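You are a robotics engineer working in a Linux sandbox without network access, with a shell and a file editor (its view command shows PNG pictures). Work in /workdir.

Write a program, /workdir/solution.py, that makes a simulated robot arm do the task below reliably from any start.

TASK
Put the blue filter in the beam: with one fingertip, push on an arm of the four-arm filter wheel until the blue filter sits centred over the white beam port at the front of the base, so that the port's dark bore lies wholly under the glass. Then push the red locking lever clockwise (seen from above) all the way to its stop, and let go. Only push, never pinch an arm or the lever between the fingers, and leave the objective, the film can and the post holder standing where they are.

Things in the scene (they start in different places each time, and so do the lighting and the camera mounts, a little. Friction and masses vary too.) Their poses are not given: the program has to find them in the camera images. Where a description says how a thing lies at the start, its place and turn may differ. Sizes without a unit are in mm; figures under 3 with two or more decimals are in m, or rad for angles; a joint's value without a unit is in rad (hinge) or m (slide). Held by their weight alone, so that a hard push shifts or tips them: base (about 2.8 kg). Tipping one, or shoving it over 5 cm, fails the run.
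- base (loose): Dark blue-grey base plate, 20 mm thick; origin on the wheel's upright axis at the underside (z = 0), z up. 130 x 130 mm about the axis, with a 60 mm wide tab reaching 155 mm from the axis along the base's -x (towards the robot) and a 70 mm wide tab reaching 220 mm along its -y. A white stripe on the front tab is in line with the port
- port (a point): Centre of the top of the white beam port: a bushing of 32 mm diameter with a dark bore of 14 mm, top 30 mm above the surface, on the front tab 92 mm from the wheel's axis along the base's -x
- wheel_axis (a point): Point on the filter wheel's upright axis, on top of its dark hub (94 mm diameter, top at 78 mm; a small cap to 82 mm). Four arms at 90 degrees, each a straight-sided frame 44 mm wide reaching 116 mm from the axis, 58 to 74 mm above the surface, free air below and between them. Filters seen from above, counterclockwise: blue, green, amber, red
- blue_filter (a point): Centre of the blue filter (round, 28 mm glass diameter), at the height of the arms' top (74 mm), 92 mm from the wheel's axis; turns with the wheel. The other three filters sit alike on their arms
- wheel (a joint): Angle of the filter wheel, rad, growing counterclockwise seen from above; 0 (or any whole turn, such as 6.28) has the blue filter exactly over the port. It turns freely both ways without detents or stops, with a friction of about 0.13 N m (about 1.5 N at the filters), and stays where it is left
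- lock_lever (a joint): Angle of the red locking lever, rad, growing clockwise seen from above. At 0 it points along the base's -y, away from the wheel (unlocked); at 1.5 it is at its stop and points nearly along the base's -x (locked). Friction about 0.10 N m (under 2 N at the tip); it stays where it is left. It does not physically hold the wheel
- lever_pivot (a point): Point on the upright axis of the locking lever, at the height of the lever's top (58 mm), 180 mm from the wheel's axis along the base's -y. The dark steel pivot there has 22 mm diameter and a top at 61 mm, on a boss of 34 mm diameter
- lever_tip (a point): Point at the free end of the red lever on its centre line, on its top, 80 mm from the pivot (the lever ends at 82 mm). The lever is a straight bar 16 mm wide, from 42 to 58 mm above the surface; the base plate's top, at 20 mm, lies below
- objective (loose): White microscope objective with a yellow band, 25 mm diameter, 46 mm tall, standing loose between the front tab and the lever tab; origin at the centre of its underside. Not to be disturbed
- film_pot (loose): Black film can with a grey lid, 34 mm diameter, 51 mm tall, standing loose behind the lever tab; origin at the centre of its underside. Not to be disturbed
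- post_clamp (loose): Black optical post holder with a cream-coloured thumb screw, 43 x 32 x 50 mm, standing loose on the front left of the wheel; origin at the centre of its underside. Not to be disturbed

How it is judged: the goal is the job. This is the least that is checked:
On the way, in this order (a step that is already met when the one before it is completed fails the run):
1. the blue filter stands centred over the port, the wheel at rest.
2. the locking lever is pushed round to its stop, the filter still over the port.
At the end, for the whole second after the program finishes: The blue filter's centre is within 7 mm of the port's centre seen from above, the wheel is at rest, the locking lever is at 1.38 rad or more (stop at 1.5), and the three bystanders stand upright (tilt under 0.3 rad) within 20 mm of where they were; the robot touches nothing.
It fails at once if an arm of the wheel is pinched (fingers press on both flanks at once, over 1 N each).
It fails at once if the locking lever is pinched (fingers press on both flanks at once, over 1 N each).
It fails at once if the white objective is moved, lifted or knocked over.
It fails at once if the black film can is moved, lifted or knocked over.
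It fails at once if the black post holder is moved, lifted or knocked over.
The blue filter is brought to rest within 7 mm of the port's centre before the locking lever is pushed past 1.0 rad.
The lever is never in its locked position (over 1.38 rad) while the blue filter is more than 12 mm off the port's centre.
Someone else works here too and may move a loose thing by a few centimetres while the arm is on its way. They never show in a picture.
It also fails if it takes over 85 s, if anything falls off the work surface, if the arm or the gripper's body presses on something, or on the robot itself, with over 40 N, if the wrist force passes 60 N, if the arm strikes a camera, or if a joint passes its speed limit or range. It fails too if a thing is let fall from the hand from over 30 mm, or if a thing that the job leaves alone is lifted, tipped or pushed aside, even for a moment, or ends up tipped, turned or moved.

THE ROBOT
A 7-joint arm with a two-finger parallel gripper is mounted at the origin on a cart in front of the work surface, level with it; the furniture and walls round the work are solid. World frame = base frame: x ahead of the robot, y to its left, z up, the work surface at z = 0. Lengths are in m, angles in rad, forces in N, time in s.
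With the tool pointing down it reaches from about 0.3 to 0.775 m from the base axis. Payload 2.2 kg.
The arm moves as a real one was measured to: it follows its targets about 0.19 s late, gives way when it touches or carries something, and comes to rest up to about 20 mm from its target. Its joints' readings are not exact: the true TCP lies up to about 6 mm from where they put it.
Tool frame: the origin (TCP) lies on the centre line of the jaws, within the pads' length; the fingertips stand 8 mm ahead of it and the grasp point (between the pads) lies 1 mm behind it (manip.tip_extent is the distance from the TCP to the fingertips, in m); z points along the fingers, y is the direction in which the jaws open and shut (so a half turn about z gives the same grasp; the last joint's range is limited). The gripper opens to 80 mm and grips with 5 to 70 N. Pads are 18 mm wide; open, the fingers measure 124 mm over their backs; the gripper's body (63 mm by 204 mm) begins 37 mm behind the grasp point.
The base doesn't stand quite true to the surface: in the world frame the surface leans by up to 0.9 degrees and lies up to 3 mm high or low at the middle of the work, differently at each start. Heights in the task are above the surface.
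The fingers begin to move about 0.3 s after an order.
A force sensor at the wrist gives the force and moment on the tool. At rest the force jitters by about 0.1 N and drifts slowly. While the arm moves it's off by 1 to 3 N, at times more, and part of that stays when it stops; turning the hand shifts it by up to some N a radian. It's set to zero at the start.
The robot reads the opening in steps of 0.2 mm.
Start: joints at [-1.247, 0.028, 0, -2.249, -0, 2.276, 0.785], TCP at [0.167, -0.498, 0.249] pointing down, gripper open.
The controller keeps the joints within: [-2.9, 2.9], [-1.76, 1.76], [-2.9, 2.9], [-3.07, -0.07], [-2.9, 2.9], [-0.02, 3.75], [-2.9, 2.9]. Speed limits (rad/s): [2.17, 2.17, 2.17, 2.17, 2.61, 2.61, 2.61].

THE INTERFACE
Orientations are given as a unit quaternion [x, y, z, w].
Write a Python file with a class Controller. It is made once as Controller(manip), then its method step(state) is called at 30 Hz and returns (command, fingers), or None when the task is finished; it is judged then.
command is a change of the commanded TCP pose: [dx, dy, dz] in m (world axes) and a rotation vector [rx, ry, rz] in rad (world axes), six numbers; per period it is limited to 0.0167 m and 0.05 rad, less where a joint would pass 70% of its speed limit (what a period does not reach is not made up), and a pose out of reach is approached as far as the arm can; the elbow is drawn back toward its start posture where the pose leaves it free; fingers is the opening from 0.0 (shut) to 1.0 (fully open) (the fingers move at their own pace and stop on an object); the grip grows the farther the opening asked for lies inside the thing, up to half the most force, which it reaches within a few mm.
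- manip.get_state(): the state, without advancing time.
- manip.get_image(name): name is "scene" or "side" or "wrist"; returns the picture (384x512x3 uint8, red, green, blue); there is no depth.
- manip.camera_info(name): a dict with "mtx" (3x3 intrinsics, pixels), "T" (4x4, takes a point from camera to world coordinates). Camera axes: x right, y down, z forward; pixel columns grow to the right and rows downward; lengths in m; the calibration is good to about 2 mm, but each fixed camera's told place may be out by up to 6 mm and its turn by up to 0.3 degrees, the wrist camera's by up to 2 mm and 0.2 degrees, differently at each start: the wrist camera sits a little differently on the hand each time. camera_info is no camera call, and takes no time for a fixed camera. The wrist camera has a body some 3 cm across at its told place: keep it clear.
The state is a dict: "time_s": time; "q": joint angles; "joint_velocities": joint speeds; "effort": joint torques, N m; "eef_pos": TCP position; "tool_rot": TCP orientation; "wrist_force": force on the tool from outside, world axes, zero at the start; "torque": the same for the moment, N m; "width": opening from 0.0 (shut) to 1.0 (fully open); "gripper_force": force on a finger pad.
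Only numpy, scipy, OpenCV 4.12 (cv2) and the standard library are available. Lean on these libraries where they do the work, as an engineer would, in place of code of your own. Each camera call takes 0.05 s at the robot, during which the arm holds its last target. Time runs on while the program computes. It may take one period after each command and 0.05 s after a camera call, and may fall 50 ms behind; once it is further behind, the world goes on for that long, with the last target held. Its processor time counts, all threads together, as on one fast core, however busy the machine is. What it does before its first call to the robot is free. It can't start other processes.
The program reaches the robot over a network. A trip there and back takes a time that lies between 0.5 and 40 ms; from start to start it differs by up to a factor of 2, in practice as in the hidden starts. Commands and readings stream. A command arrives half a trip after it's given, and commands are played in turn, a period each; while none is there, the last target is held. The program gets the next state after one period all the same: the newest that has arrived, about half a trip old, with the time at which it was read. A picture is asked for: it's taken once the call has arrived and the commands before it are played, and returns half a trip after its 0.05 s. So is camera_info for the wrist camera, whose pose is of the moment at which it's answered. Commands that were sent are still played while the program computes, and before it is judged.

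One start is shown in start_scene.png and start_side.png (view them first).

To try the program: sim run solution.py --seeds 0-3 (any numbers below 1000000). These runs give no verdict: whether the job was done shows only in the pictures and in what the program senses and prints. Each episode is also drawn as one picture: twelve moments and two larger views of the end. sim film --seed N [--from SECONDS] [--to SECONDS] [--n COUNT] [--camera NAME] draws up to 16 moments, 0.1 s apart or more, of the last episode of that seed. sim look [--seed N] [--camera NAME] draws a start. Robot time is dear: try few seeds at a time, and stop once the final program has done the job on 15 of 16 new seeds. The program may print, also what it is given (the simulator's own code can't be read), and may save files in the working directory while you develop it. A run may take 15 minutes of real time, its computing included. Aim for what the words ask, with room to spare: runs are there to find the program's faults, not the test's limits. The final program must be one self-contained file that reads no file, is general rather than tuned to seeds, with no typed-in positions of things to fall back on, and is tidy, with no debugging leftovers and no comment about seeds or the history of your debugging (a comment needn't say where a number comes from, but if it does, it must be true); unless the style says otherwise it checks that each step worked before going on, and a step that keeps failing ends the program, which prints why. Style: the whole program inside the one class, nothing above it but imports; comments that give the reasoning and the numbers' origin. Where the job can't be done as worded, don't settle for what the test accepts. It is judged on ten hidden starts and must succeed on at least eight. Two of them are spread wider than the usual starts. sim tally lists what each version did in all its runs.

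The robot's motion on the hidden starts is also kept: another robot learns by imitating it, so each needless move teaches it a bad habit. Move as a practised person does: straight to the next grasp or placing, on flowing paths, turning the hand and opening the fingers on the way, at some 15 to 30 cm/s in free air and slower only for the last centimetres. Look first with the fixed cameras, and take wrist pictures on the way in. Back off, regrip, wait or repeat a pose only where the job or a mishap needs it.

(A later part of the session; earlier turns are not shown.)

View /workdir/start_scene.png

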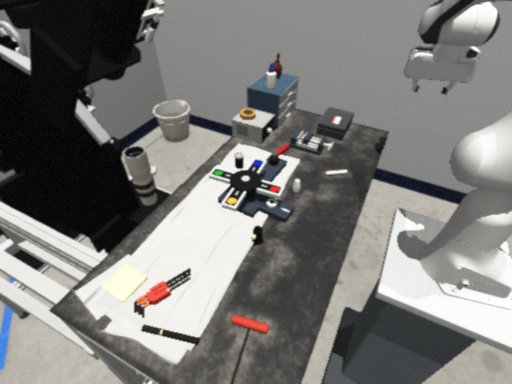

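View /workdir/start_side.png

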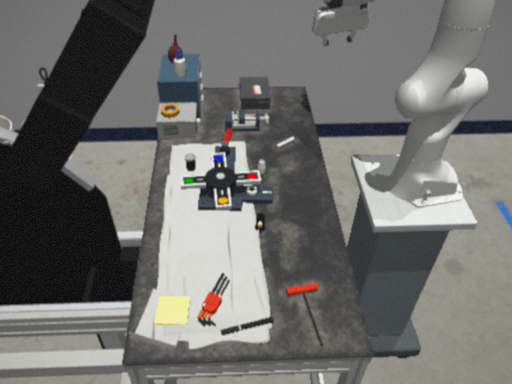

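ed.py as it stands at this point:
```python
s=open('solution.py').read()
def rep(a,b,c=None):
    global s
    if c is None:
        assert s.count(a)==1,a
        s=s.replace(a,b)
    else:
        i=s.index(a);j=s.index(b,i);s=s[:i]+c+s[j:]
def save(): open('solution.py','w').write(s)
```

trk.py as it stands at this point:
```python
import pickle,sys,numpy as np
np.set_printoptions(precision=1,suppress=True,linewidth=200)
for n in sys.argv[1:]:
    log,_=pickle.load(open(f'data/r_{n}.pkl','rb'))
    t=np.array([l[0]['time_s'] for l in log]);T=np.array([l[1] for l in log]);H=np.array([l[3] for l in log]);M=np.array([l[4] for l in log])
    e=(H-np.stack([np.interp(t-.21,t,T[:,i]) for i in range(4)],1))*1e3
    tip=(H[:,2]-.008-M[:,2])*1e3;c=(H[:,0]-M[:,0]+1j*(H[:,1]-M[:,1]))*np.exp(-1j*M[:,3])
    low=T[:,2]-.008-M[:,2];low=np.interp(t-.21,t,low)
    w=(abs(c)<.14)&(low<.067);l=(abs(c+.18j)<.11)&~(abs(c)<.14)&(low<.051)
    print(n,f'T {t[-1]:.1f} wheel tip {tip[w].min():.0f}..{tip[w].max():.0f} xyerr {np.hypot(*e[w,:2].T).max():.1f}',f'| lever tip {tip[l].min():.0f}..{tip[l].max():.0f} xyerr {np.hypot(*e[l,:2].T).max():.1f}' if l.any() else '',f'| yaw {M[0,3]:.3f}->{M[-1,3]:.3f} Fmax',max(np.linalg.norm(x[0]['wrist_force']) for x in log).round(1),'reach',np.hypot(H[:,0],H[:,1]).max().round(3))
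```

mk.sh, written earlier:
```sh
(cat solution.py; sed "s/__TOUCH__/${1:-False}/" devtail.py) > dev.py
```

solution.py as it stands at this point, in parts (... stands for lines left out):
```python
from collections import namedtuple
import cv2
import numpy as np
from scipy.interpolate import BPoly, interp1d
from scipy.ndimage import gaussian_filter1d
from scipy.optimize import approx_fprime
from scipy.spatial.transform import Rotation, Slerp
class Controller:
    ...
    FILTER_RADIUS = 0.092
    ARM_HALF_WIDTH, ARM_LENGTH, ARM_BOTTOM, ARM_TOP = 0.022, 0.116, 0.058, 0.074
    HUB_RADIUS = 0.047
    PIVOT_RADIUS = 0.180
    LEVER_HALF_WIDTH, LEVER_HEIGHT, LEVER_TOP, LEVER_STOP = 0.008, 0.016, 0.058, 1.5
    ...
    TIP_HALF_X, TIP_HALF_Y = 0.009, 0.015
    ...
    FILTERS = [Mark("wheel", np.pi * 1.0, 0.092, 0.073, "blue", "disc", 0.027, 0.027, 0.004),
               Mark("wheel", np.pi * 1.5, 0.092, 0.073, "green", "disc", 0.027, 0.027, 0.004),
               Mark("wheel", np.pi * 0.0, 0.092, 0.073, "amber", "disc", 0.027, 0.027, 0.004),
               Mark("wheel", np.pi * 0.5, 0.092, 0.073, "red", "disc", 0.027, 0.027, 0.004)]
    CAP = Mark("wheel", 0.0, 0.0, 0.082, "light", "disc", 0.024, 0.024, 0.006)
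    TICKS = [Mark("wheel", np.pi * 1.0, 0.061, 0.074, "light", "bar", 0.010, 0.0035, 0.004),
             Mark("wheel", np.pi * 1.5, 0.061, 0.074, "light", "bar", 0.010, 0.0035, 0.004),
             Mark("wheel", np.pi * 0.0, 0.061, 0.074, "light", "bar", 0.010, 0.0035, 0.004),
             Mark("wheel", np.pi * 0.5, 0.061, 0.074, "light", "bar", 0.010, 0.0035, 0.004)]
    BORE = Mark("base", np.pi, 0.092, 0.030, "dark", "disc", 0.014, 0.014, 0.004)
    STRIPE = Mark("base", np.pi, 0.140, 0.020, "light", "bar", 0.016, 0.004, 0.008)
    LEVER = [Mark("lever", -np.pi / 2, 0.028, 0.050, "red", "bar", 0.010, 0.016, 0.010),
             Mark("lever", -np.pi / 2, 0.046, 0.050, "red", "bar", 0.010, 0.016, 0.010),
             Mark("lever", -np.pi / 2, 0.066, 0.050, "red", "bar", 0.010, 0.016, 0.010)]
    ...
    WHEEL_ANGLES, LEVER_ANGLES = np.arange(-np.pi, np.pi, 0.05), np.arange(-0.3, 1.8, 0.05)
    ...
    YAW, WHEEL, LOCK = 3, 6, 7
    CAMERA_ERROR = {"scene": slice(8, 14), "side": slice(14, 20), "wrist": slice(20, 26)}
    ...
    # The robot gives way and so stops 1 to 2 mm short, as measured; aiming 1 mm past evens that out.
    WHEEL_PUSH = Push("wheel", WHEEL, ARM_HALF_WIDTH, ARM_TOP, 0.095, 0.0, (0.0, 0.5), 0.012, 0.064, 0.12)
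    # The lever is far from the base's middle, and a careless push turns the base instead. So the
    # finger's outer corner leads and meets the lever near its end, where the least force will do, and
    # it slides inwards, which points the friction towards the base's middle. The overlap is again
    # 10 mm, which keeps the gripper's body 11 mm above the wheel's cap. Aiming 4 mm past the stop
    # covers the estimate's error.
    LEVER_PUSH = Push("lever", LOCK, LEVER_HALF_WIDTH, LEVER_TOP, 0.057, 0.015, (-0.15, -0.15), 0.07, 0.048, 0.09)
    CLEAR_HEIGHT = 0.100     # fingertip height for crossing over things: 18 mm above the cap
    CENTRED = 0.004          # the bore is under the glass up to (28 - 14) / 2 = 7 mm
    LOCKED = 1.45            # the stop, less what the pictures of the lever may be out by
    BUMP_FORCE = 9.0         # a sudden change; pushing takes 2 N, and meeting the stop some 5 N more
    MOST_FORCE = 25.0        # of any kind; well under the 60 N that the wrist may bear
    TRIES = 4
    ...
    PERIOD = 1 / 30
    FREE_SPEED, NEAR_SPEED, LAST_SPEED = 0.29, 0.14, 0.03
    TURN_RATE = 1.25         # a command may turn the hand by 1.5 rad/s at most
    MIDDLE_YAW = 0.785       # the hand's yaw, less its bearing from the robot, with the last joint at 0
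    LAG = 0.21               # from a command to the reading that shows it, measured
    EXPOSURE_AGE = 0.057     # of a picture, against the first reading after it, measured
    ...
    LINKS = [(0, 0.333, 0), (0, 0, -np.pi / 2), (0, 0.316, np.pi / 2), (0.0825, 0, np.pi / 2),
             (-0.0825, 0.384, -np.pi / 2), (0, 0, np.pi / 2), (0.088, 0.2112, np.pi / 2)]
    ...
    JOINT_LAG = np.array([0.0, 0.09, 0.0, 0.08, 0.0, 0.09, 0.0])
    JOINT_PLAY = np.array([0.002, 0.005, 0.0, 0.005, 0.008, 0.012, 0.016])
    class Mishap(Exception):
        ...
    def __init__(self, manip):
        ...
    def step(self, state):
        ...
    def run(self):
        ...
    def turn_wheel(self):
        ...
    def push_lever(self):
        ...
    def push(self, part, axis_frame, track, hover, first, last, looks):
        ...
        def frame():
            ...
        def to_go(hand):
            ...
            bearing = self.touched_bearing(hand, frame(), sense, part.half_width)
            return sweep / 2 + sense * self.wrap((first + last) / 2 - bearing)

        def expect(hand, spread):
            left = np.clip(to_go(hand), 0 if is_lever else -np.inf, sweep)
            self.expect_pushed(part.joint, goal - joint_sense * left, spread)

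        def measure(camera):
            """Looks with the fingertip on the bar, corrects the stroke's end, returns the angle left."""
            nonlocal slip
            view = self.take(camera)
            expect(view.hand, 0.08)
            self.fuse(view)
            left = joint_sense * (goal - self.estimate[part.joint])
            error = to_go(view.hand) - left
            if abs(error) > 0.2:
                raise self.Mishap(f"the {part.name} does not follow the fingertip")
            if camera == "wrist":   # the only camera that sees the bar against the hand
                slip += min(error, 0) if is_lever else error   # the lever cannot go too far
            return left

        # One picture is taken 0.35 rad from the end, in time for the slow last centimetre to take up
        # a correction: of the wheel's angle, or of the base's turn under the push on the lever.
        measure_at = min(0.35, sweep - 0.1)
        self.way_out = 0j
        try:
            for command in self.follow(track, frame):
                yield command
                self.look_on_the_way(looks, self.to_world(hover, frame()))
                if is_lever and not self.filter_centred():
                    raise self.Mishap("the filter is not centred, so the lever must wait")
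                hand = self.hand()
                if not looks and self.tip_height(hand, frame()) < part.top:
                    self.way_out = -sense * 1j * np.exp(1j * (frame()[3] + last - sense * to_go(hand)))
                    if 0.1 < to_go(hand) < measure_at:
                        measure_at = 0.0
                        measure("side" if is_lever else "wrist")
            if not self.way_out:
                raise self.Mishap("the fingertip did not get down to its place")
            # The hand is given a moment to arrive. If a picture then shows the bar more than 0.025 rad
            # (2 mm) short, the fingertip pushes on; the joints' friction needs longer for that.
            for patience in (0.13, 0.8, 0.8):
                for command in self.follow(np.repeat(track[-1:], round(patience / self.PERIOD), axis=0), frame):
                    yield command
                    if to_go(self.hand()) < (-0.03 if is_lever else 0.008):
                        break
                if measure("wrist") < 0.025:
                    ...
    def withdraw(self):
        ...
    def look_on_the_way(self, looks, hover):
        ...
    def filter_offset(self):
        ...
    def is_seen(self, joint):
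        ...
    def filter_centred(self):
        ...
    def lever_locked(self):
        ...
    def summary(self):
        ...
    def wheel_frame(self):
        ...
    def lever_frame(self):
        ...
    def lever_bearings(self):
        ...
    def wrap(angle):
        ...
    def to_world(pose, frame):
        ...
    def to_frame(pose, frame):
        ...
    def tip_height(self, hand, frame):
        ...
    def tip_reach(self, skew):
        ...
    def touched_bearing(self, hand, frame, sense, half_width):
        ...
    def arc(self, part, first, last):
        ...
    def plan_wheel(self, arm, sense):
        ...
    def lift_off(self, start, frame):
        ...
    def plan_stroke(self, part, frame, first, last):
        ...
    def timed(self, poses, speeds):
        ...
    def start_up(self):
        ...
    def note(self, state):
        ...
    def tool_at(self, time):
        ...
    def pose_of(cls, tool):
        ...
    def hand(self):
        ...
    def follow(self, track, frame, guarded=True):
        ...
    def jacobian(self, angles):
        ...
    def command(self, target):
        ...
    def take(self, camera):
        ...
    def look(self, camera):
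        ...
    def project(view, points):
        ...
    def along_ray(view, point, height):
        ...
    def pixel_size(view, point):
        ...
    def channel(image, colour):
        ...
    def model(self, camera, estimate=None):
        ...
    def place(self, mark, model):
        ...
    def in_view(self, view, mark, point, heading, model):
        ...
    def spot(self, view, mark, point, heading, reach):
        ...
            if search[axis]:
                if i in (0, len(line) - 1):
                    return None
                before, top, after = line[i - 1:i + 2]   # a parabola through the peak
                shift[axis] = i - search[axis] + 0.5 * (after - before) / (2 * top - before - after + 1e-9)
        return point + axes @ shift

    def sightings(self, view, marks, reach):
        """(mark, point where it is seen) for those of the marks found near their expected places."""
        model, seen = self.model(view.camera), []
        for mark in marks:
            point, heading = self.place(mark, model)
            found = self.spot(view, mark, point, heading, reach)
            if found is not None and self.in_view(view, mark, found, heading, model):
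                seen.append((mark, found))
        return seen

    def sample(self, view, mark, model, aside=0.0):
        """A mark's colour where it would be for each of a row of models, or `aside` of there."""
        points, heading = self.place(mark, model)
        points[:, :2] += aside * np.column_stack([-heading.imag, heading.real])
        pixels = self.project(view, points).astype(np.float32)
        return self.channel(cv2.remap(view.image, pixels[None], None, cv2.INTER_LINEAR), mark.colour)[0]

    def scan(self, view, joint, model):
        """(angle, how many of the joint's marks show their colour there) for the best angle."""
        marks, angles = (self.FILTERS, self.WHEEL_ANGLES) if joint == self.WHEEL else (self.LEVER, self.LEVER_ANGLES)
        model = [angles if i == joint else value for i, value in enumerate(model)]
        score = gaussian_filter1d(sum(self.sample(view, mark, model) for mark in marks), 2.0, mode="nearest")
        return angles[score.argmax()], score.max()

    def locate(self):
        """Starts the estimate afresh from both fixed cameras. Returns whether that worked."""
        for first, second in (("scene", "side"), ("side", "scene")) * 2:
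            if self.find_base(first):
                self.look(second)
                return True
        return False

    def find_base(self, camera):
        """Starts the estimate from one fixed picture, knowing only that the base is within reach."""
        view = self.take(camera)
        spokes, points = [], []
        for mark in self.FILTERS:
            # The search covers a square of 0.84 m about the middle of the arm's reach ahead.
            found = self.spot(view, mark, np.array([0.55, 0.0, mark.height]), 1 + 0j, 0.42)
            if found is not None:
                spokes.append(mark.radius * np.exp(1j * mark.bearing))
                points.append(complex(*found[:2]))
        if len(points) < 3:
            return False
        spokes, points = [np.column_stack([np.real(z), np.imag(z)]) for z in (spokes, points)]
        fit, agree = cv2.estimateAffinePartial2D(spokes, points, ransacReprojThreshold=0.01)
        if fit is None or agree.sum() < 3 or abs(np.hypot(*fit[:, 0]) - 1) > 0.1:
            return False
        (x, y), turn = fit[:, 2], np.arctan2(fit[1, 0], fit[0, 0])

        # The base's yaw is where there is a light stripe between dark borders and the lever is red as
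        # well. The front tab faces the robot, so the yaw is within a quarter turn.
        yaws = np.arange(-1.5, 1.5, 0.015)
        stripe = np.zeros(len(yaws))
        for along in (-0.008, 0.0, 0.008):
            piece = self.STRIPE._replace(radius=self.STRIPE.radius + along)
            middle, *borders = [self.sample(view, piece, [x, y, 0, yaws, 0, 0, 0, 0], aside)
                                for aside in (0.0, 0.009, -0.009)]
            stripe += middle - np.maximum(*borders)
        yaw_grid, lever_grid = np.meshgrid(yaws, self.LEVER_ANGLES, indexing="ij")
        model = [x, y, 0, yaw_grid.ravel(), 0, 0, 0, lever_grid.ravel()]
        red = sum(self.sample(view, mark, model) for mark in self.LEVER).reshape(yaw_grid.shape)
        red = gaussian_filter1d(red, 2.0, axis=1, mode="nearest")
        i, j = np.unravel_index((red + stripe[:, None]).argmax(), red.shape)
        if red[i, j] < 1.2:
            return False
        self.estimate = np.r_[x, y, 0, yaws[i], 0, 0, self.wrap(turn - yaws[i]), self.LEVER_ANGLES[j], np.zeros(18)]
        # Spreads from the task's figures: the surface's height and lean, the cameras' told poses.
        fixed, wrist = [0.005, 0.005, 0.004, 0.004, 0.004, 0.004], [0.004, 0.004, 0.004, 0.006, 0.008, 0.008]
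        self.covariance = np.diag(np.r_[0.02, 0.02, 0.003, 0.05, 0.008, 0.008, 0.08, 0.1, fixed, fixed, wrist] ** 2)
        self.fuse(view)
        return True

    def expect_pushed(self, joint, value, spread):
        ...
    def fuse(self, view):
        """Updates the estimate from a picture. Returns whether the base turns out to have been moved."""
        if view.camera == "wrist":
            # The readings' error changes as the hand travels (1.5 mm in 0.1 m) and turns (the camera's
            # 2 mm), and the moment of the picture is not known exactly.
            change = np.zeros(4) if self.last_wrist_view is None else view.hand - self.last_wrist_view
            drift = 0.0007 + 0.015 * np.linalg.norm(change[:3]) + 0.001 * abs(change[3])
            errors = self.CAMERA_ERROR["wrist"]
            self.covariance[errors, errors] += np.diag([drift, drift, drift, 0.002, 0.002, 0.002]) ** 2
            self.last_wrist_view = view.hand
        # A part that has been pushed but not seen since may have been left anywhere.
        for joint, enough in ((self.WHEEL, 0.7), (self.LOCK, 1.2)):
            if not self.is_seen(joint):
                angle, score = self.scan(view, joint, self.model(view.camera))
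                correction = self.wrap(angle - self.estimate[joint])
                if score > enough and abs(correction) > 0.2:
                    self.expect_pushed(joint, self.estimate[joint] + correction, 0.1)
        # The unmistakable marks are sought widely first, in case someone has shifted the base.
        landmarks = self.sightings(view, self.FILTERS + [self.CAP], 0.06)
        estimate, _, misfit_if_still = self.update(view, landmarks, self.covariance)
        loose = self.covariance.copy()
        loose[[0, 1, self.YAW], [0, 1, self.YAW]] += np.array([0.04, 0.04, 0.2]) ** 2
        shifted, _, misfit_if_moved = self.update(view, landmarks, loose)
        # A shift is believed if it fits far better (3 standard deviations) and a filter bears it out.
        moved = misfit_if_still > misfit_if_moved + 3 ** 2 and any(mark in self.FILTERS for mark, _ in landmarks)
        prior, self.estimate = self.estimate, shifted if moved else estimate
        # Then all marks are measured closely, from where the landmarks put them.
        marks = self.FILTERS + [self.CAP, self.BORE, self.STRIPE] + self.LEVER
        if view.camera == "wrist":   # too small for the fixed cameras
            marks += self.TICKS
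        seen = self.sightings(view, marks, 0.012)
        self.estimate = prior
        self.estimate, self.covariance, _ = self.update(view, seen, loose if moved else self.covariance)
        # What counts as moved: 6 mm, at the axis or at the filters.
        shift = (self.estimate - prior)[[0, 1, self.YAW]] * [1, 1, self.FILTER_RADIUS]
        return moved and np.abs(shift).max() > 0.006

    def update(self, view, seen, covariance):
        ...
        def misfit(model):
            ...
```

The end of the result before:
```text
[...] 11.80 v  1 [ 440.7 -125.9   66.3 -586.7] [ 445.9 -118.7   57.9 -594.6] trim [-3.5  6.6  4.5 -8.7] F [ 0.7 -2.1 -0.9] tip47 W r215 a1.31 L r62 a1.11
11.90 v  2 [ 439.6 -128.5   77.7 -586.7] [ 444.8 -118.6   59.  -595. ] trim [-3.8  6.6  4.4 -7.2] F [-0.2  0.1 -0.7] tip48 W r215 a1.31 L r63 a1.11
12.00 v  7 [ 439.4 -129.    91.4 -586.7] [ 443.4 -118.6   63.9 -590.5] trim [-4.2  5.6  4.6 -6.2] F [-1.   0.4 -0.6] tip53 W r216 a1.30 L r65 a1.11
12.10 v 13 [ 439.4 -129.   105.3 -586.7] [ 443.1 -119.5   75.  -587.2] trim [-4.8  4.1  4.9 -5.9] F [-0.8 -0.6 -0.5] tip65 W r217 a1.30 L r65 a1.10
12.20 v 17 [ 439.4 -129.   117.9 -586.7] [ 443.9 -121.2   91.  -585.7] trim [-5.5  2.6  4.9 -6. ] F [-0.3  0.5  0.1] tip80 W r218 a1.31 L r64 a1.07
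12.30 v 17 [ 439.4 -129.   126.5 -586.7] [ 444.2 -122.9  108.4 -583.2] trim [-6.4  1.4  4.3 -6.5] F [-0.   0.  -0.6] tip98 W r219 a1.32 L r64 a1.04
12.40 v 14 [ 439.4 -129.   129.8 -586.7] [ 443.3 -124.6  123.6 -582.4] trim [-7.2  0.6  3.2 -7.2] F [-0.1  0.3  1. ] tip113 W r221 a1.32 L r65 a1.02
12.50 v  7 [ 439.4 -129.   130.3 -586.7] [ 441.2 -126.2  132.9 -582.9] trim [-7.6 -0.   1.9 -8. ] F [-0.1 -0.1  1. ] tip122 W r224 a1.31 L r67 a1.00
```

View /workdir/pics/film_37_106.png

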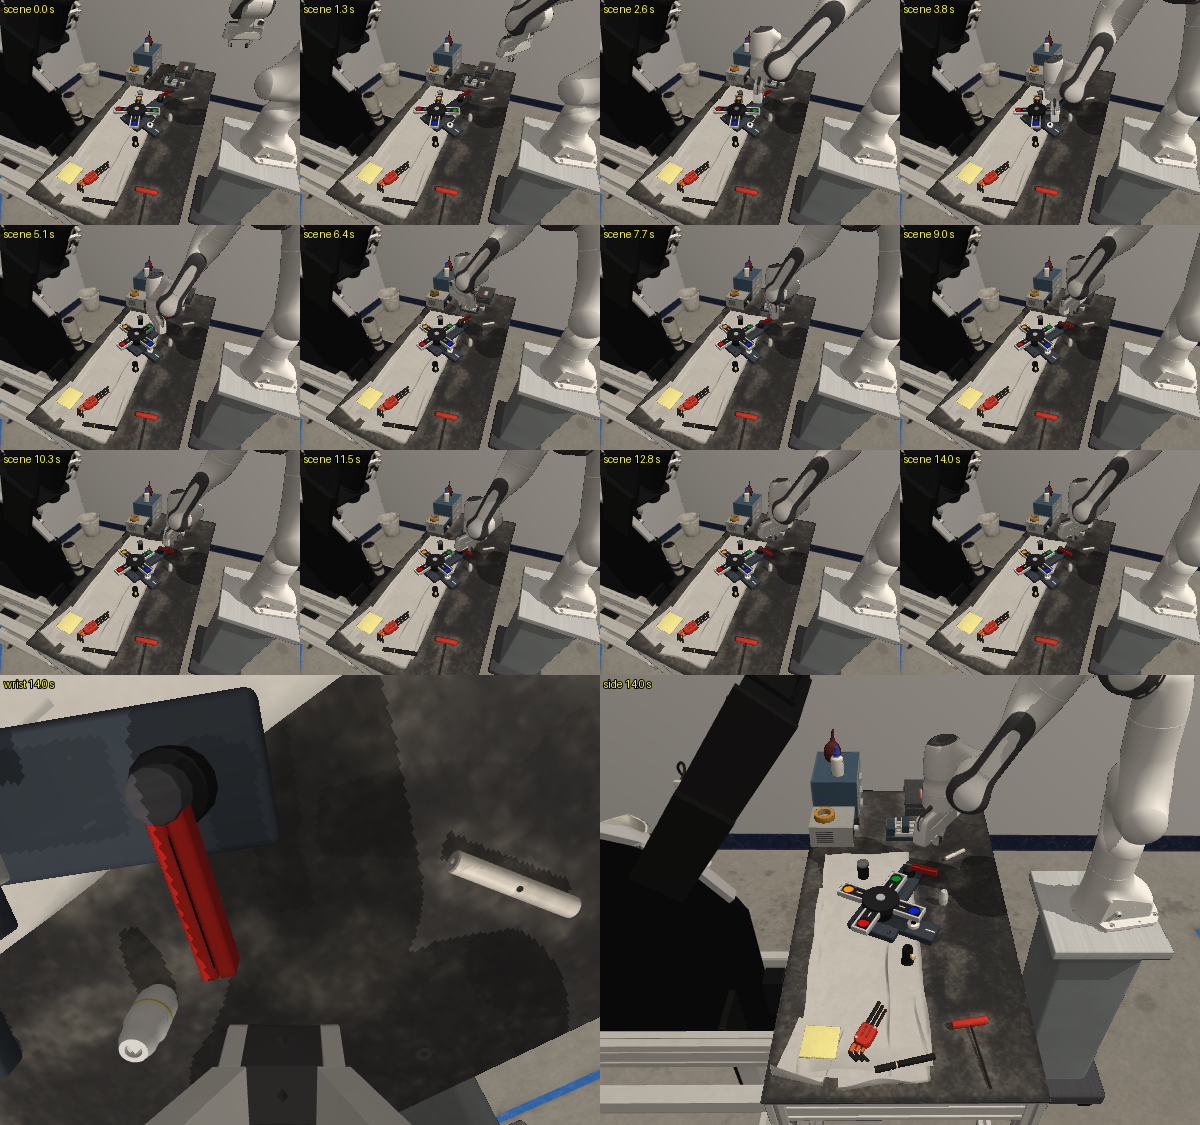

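```bash
cd /workdir; python3 - <<'E'
from ed import *
rep("0.057, 0.015, (-0.15","0.061, 0.011, (-0.15")
rep('''    def sightings(self, view, marks, reach):
        """(mark, point where it is seen) for those of the marks found near their expected places."""
        model, seen = self.model(view.camera), []''','''    def sightings(self, view, marks, guess, reach):
        """(mark, point where it is seen) for the marks found near where a guessed estimate puts them."""
        model, seen = self.model(view.camera, guess), []''')
rep('    def scan(self, view','    def locate(self)','''    def search_joint(self, view, joint, guess):
        """Tries every angle of a joint that was pushed but not seen since, and puts the guess right."""
        if self.is_seen(joint):
            return
        # The score counts the marks that show their colour; one filter, or half the lever, is enough.
        marks, angles, enough = ((self.FILTERS, self.WHEEL_ANGLES, 0.7) if joint == self.WHEEL
                                 else (self.LEVER, self.LEVER_ANGLES, 1.2))
        model = [angles if i == joint else value for i, value in enumerate(self.model(view.camera, guess))]
        score = gaussian_filter1d(sum(self.sample(view, mark, model) for mark in marks), 2.0, mode="nearest")
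        correction = self.wrap(angles[score.argmax()] - guess[joint])
        if score.max() > enough and abs(correction) > 0.2:
            guess[joint] += correction
            self.expect_pushed(joint, guess[joint], 0.1)

''')
rep('        # A part that has been pushed but not','        # The unmistakable','''        prior = self.estimate.copy()
        self.search_joint(view, self.WHEEL, prior)
''')
rep("self.FILTERS + [self.CAP], 0.06)","self.FILTERS + [self.CAP], prior, 0.06)")
rep("        estimate, _, misfit_if_still","        still, _, misfit_if_still")
rep('''        prior, self.estimate = self.estimate, shifted if moved else estimate
        # Then all marks are measured closely, from where the landmarks put them.
''','''        guess, self.covariance = (shifted, loose) if moved else (still, self.covariance)
        self.search_joint(view, self.LOCK, guess)
        # Then all marks are measured closely, from where the landmarks put them.
''')
rep('''        seen = self.sightings(view, marks, 0.012)
        self.estimate = prior
        self.estimate, self.covariance, _ = self.update(view, seen, loose if moved else self.covariance)
''','''        seen = self.sightings(view, marks, guess, 0.012)
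        self.estimate, self.covariance, _ = self.update(view, seen, self.covariance)
''')
save()
E
python3 off.py | grep -c FAIL; sh mk.sh; sim run dev.py --seeds 106 | tee out.txt | cut -c1-150;  sim run dev.py --seeds 3 >> out.txt; grep -E "Done|Stroke|Giv" out.txt; python3 trk.py $(grep saved out.txt | awk '{print $2}')
```

```text
0
seed 106: ran (13.97 s, 0.05 s of it while the program computed)
  peaks (forces smoothed over 0.04 s; joint_speed as a share of its limit): {'wrist_N': 2.98, 'joint_speed': 0.5}
  printed:
    Stroke on the lever broken off: the lever does not follow the fingertip.
    Done: blue filter 0.9 mm from the port's centre, lever at 1.49 rad.
     0.07 scene z0.246   579.7    35.7    -0.9  -379.2  -881.7    51.3 sw9 sl53  24ms [2, 2, 3] F0 F1 F2 F3 CAP STR L0 L1 L2
     0.17 side  z0.246   577.3    36.5    -0.7  -378.2  -881.9    44.6 sw7 sl40  21ms [1, 1, 1] F0 F1 F2 F3 CAP STR L0 L1 L2
     2.10 side  z0.228   577.3    36.7    -0.5  -378.1  -881.9    45.8 sw6 sl34  35ms [1, 1, 1] F0 F1 F2 F3 CAP STR L0 L1 L2
     2.69 wrist z0.186   580.5    34.6     4.3  -383.4  -879.4    35.1 sw5 sl33  20ms [0, 0, 2] F1 BOR STR T1
     2.95 wrist z0.146   580.6    35.9     2.1  -384.6  -876.1    25.7 sw3 sl30  30ms [1, 0, 2] F1 BOR STR T0 T1
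     4.31 wrist z0.077   579.6    38.2     1.2  -382.6  -318.1    24.4 sw14 sl30  30ms [0, 0, 1] F1 BOR T1
     5.00 wrist z0.075   579.3    37.3     1.9  -382.6    -6.7    24.6 sw18 sl30  24ms [1, 0, 1] F1 T1
     6.12 wrist z0.130   579.1    37.4     1.9  -383.7    -5.1    28.1 sw15 sl27  22ms [0, 0, 0] L0 L1
     6.32 side  z0.114   577.2    36.9    -0.2  -380.9   -10.2    29.5 sw7 sl25  26ms [1, 1, 2] F0 F1 F2 F3 CAP STR L0 L1 L2
     8.31 side  z0.058   577.3    37.0    -0.2  -407.0   -10.5  1400.7 sw6 sl81  24ms [9, 1, 11] F0 F1 F2 F3 CAP STR L0
     9.33 wrist z0.134   579.0    36.7     1.9  -408.1   -10.4  1330.6 sw6 sl31  15ms [0, 0, 0] L0 L1 L2
     9.39 side  z0.134   577.3    37.1    -0.2  -410.5   -10.1  1324.9 sw5 sl25  26ms [2, 1, 3] F0 F1 F2 F3 CAP STR L0 L1 L2
     9.45 scene z0.134   579.4    36.7    -0.0  -410.9    -9.6  1323.2 sw5 sl22  27ms [3, 1, 3] F0 F1 F2 F3 CAP STR L0 L1 L2
     9.54 wrist z0.132   579.1    36.6     1.9  -412.7    -9.6  1324.5 sw4 sl19  20ms [0, 0, 0] L0 L1 L2
     9.87 side  z0.128   577.3    37.4    -0.0  -410.6    -9.7  1323.5 sw4 sl18  36ms [2, 1, 2] F0 F1 F2 F3 CAP STR L0 L1 L2
    11.53 wrist z0.058   580.0    37.5     2.9  -413.2    -9.7  1539.4 sw4 sl62  24ms [0, 0, 1] L0
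    12.55 wrist z0.134   580.3    36.9     3.7  -412.1    -9.8  1504.0 sw4 sl28  28ms [0, 0, 1] L0 L1 L2
    12.61 side  z0.135   577.4    37.5    -0.0  -419.5    -9.9  1492.0 sw4 sl23  18ms [6, 1, 7] F0 F1 F2 F3 CAP STR L0 L1 L2
    12.67 scene z0.134   579.6    37.1     0.1  -420.8    -9.6  1487.8 sw4 sl21  22ms [4, 1, 5] F0 F1 F2 F3 CAP STR L0 L1 L2
    end 12.67
    saved 578_36
seed 106 drawn, picture: /workdir/pics/film_39_106.png
1 run
    Stroke on the lever broken off: the lever does not follow the fingertip.
    Done: blue filter 0.9 mm from the port's centre, lever at 1.49 rad.
    Done: blue filter 1.1 mm from the port's centre, lever at 1.50 rad.
578_36 T 12.5 wheel tip 64..69 xyerr 4.4 | lever tip 45..51 xyerr 8.4 | yaw -0.378->-0.413 Fmax 4.6 reach 0.573
680_41 T 10.4 wheel tip 65..70 xyerr 10.2 | lever tip 48..52 xyerr 10.6 | yaw -0.188->-0.205 Fmax 5.3 reach 0.711
```

```bash
cd /workdir; python3 - <<'E'
from ed import *
rep("def measure(camera):","def measure():")
rep('''            view = self.take(camera)
            expect(view.hand''','''            view = self.take("wrist")
            expect(view.hand''')
rep('''            if camera == "wrist":   # the only camera that sees the bar against the hand
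                slip +=''','''            slip +=''')
rep('''                        measure("side" if is_lever else "wrist")
''','''                        if is_lever:   # the hand half hides the lever from the side, but not the base
                            expect(hand, 0.08)
                            self.look("side")
                        else:
                            measure()
''')
rep('measure("wrist") <','measure() <')
save()
E
awk 'length>120{print FNR": "length}' solution.py; sim run solution.py --seeds 106; sim run solution.py --seeds 200-207
```

```text
seed 106: ran (11.39 s)
  peaks (forces smoothed over 0.04 s; joint_speed as a share of its limit): {'wrist_N': 4.69, 'joint_speed': 0.5}
  printed:
    Done: blue filter 0.9 mm from the port's centre, lever at 1.49 rad.
seed 106 drawn, picture: /workdir/pics/film_41_106.png
1 run
seed 200: ran (13.72 s, 0.05 s of it while the program computed)
  peaks (forces smoothed over 0.04 s; joint_speed as a share of its limit): {'wrist_N': 5.36, 'joint_speed': 0.47}
  printed:
    Done: blue filter 0.2 mm from the port's centre, lever at 1.49 rad.
seed 201: ran (12.95 s)
  peaks (forces smoothed over 0.04 s; joint_speed as a share of its limit): {'wrist_N': 6.95, 'joint_speed': 0.48}
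  printed:
    Done: blue filter 0.8 mm from the port's centre, lever at 1.49 rad.
seed 202: ran (13.23 s)
  peaks (forces smoothed over 0.04 s; joint_speed as a share of its limit): {'wrist_N': 5.23, 'joint_speed': 0.51}
  printed:
    Done: blue filter 0.8 mm from the port's centre, lever at 1.49 rad.
seed 203: ran (13.32 s)
  peaks (forces smoothed over 0.04 s; joint_speed as a share of its limit): {'wrist_N': 6.33, 'joint_speed': 0.48}
  printed:
    Done: blue filter 0.1 mm from the port's centre, lever at 1.49 rad.
seed 204: ran (11.87 s)
  peaks (forces smoothed over 0.04 s; joint_speed as a share of its limit): {'wrist_N': 6.34, 'joint_speed': 0.58}
  printed:
    Done: blue filter 0.4 mm from the port's centre, lever at 1.49 rad.
seed 205: ran (14.45 s, 0.05 s of it while the program computed)
  peaks (forces smoothed over 0.04 s; joint_speed as a share of its limit): {'wrist_N': 4.38, 'joint_speed': 0.6}
  printed:
    Done: blue filter 1.0 mm from the port's centre, lever at 1.50 rad.
seed 206: ran (12.22 s, 0.05 s of it while the program computed)
  peaks (forces smoothed over 0.04 s; joint_speed as a share of its limit): {'wrist_N': 5.57, 'joint_speed': 0.46}
  printed:
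    Done: blue filter 0.7 mm from the port's centre, lever at 1.50 rad.
seed 207: ran (12.33 s, 0.05 s of it while the program computed)
  peaks (forces smoothed over 0.04 s; joint_speed as a share of its limit): {'wrist_N': 5.9, 'joint_speed': 0.44}
  printed:
    Done: blue filter 0.3 mm from the port's centre, lever at 1.49 rad.
seed 200 drawn, picture: /workdir/pics/film_49_200.png
seed 201 drawn, picture: /workdir/pics/film_49_201.png
seed 202 drawn, picture: /workdir/pics/film_49_202.png
seed 203 drawn, picture: /workdir/pics/film_49_203.png
seed 204 drawn, picture: /workdir/pics/film_49_204.png
seed 205 drawn, picture: /workdir/pics/film_49_205.png
seed 206 drawn, picture: /workdir/pics/film_49_206.png
seed 207 drawn, picture: /workdir/pics/film_49_207.png
8 run
```

```bash
cd /workdir; sim run solution.py --seeds 208-215 | grep -v drawn; python3 - <<'E'
import cv2,glob,numpy as np
for name,rng in (('e1',range(200,208)),('e2',range(208,216))):
    T=[]
    for s in rng:
        im=cv2.imread(glob.glob(f'pics/film_*_{s}.png')[0])
        a=cv2.resize(im[60:185,80:205],(330,330),interpolation=cv2.INTER_CUBIC);b=cv2.resize(im[735-225:860-225,980:1105],(330,330),interpolation=cv2.INTER_CUBIC)
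        c=cv2.resize(im[815:1005,775:965],(330,330),interpolation=cv2.INTER_CUBIC)
        cv2.putText(a,str(s),(5,25),0,.8,(255,0,255),2);T.append(np.hstack([a,b,c]))
    cv2.imwrite(name+'.png',np.vstack([np.hstack(T[i:i+2]) for i in range(0,8,2)]))
E
sim tally
```

View /workdir/e1.png

View /workdir/e2.png

```text
seed 208: ran (11.77 s)
  peaks (forces smoothed over 0.04 s; joint_speed as a share of its limit): {'wrist_N': 4.89, 'joint_speed': 0.47}
  printed:
    Done: blue filter 1.3 mm from the port's centre, lever at 1.49 rad.
seed 209: ran (11.85 s)
  peaks (forces smoothed over 0.04 s; joint_speed as a share of its limit): {'wrist_N': 5.94, 'joint_speed': 0.53}
  printed:
    Done: blue filter 0.5 mm from the port's centre, lever at 1.49 rad.
seed 210: ran (11.59 s, 0.08 s of it while the program computed)
  peaks (forces smoothed over 0.04 s; joint_speed as a share of its limit): {'wrist_N': 6.26, 'joint_speed': 0.46}
  printed:
    Done: blue filter 0.9 mm from the port's centre, lever at 1.50 rad.
seed 211: ran (13.82 s)
  peaks (forces smoothed over 0.04 s; joint_speed as a share of its limit): {'wrist_N': 5.41, 'joint_speed': 0.5}
  printed:
    Done: blue filter 0.4 mm from the port's centre, lever at 1.48 rad.
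seed 212: ran (12.29 s, 0.05 s of it while the program computed)
  peaks (forces smoothed over 0.04 s; joint_speed as a share of its limit): {'wrist_N': 4.05, 'joint_speed': 0.59}
  printed:
    Done: blue filter 0.6 mm from the port's centre, lever at 1.51 rad.
seed 213: ran (14.22 s, 0.05 s of it while the program computed)
  peaks (forces smoothed over 0.04 s; joint_speed as a share of its limit): {'wrist_N': 5.46, 'joint_speed': 0.47}
  printed:
    Done: blue filter 0.3 mm from the port's centre, lever at 1.51 rad.
seed 214: ran (13.9 s, 0.07 s of it while the program computed)
  peaks (forces smoothed over 0.04 s; joint_speed as a share of its limit): {'wrist_N': 6.1, 'joint_speed': 0.48}
  printed:
    Done: blue filter 0.5 mm from the port's centre, lever at 1.47 rad.
seed 215: ran (13.73 s)
  peaks (forces smoothed over 0.04 s; joint_speed as a share of its limit): {'wrist_N': 4.51, 'joint_speed': 0.5}
  printed:
    Done: blue filter 2.7 mm from the port's centre, lever at 1.47 rad.
8 run
versions 1-4: 14 runs
version 5, dev.py: 4 runs, on seeds 1-4; peak wrist force 7 N, highest fall 0 mm, largest shift of a thing to be left alone 0 mm
version 6, dev.py: 5 runs, on seeds 5-9; peak wrist force 7 N, highest fall 0 mm, largest shift of a thing to be left alone 0 mm
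version 7, dev.py: 1 runs, on seeds 8; peak wrist force 7 N, highest fall 0 mm, largest shift of a thing to be left alone 0 mm
version 8, dev.py: 1 runs, on seeds 5; peak wrist force 19 N, highest fall 0 mm, largest shift of a thing to be left alone 0 mm
version 9, dev.py: 1 runs, on seeds 9; peak wrist force 5 N, highest fall 0 mm, largest shift of a thing to be left alone 0 mm
version 10, dev.py: 1 runs, on seeds 6; peak wrist force 6 N, highest fall 0 mm, largest shift of a thing to be left alone 0 mm
version 11, dev.py: 1 runs, on seeds 9; peak wrist force 5 N, highest fall 0 mm, largest shift of a thing to be left alone 0 mm
version 12, dev.py: 1 runs, on seeds 8; peak wrist force 7 N, highest fall 0 mm, largest shift of a thing to be left alone 0 mm
version 13, solution.py: 8 runs, on seeds 100-107; peak wrist force 8 N, highest fall 0 mm, largest shift of a thing to be left alone 0 mm
version 14, dev.py: 1 runs, on seeds 106; peak wrist force 5 N, highest fall 0 mm, largest shift of a thing to be left alone 0 mm
version 15, dev.py: 2 runs, on seeds 3,106; peak wrist force 5 N, highest fall 0 mm, largest shift of a thing to be left alone 0 mm
version 16, solution.py as it stands: 17 runs, on seeds 106,200-215; peak wrist force 7 N, highest fall 0 mm, largest shift of a thing to be left alone 0 mm
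```

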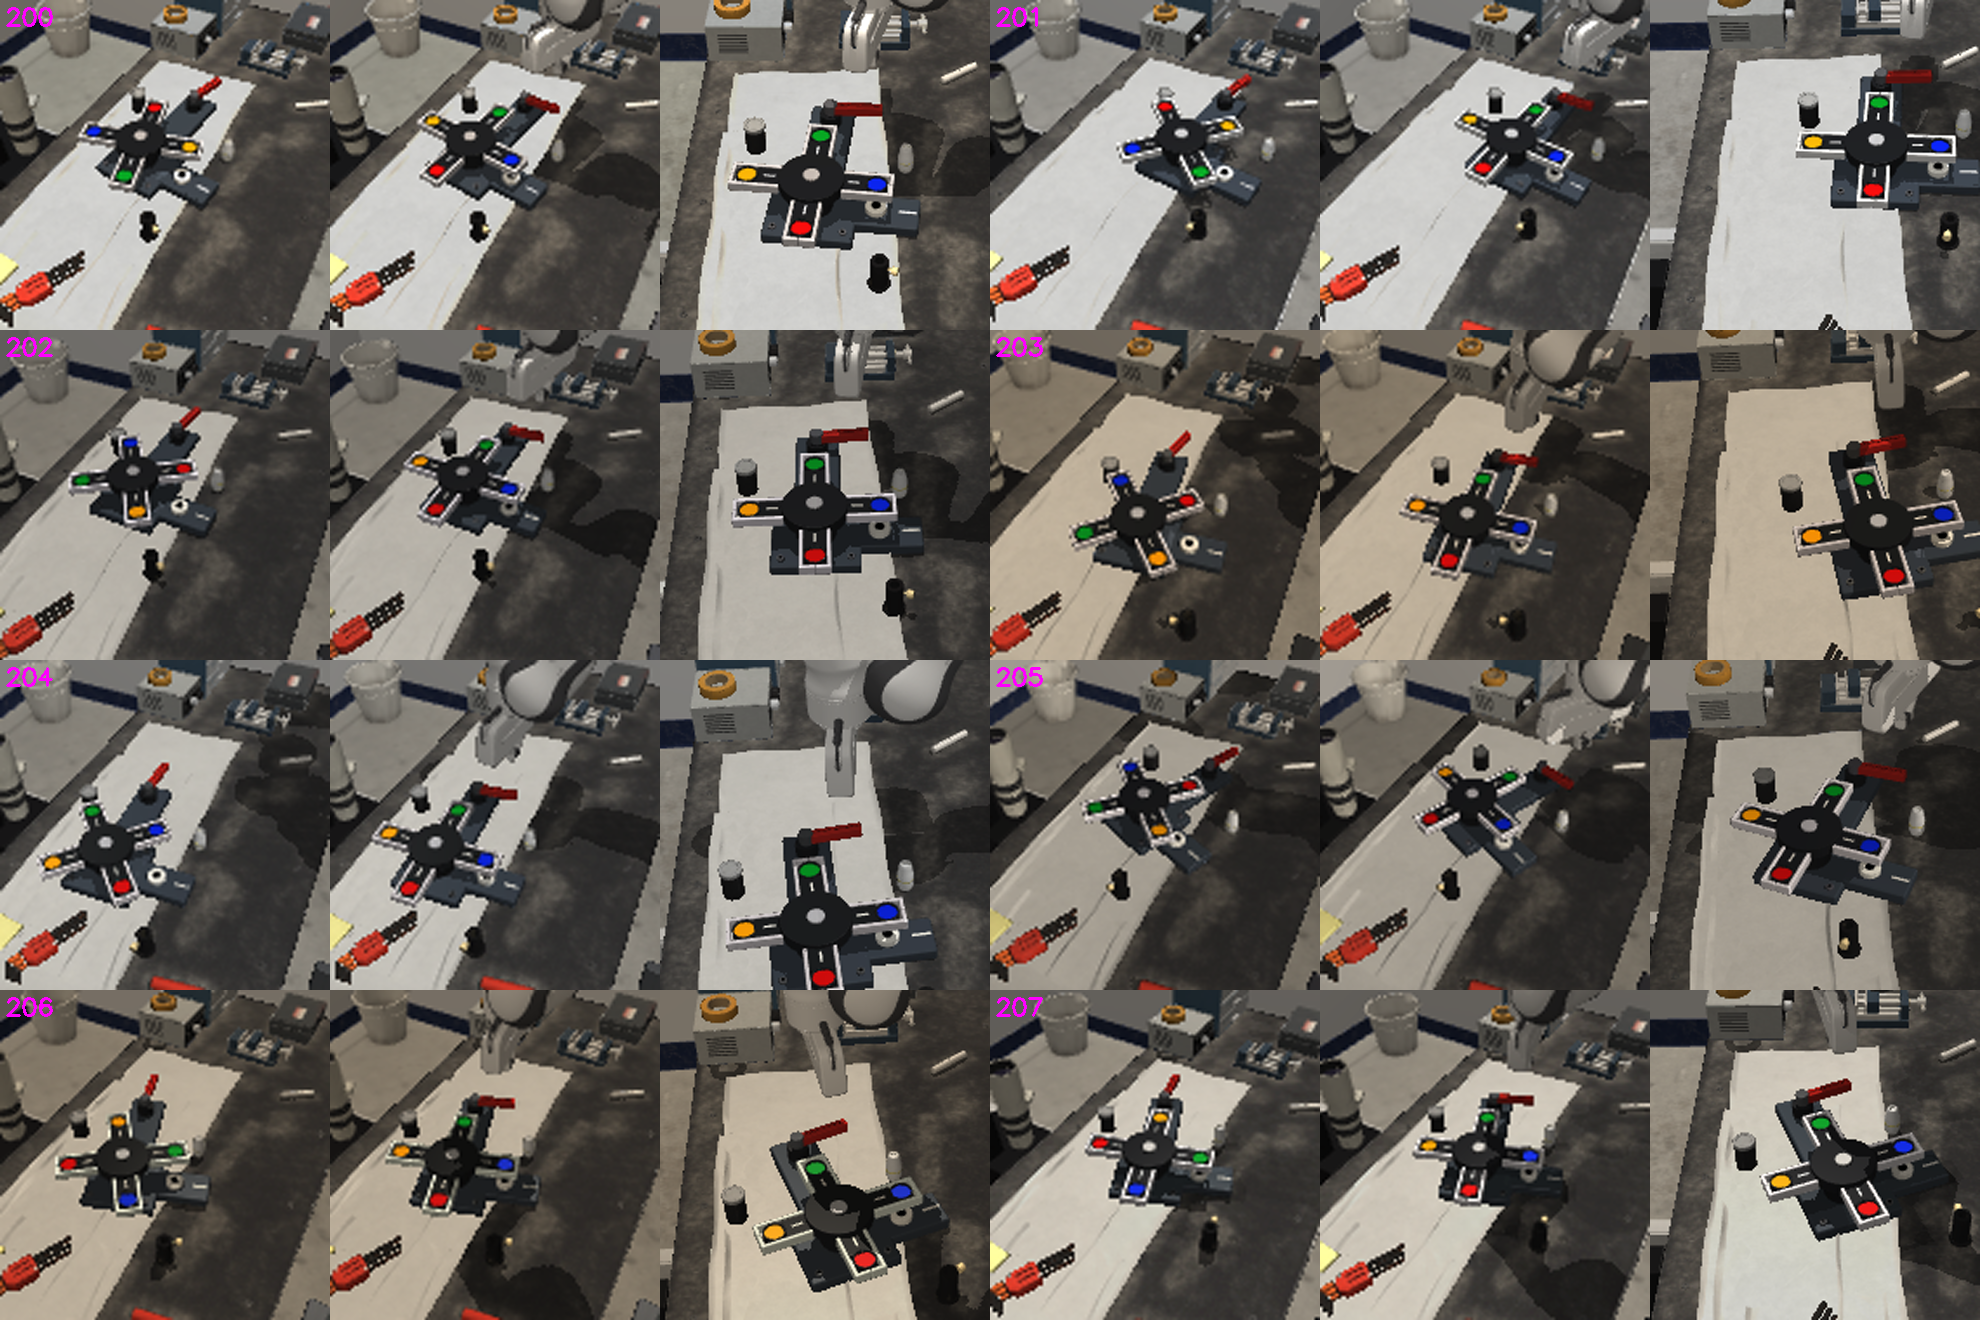

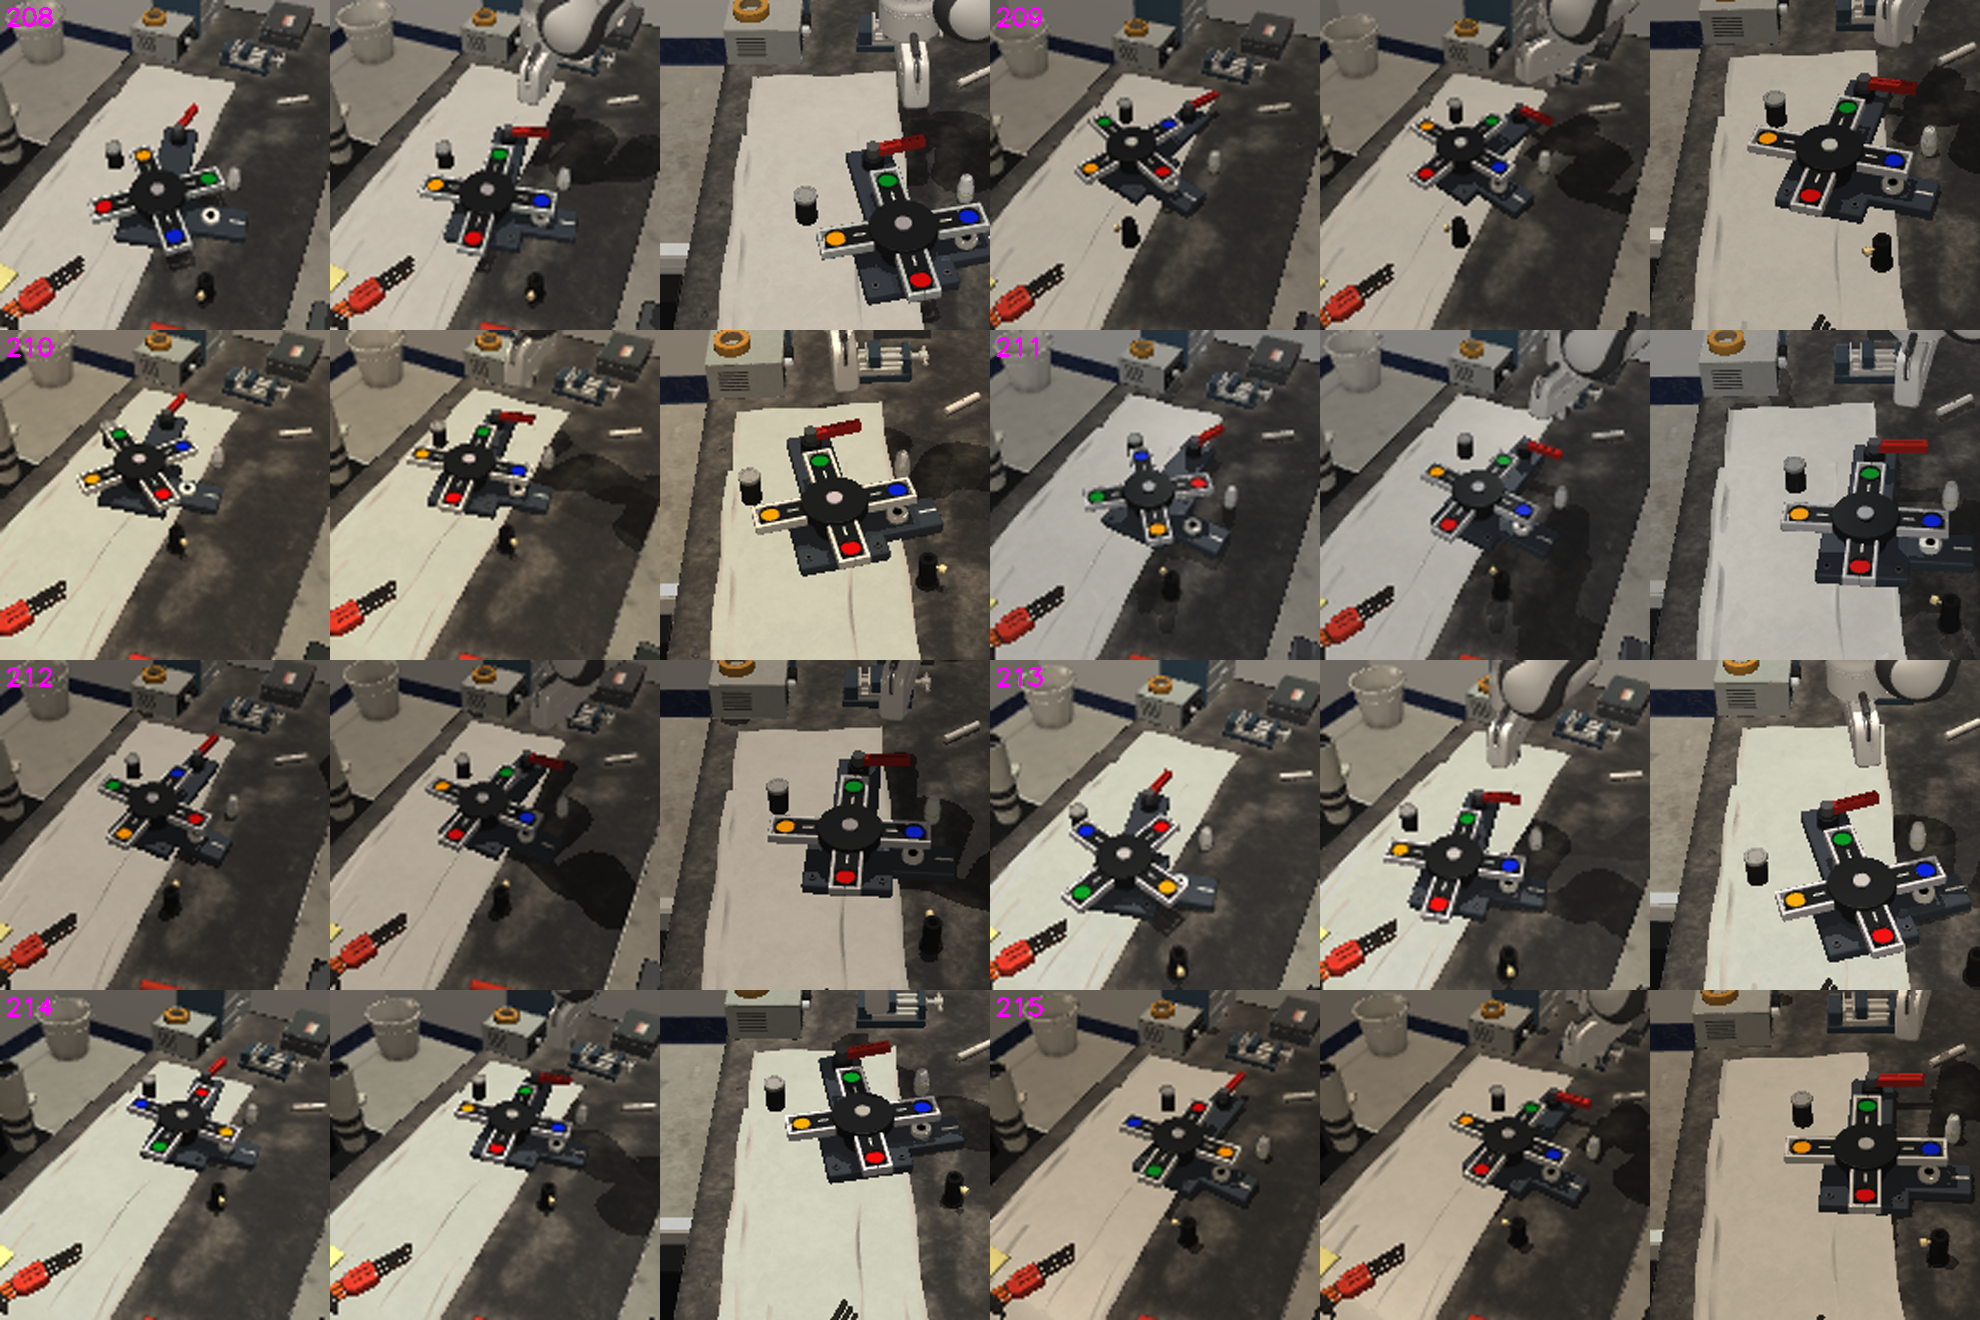

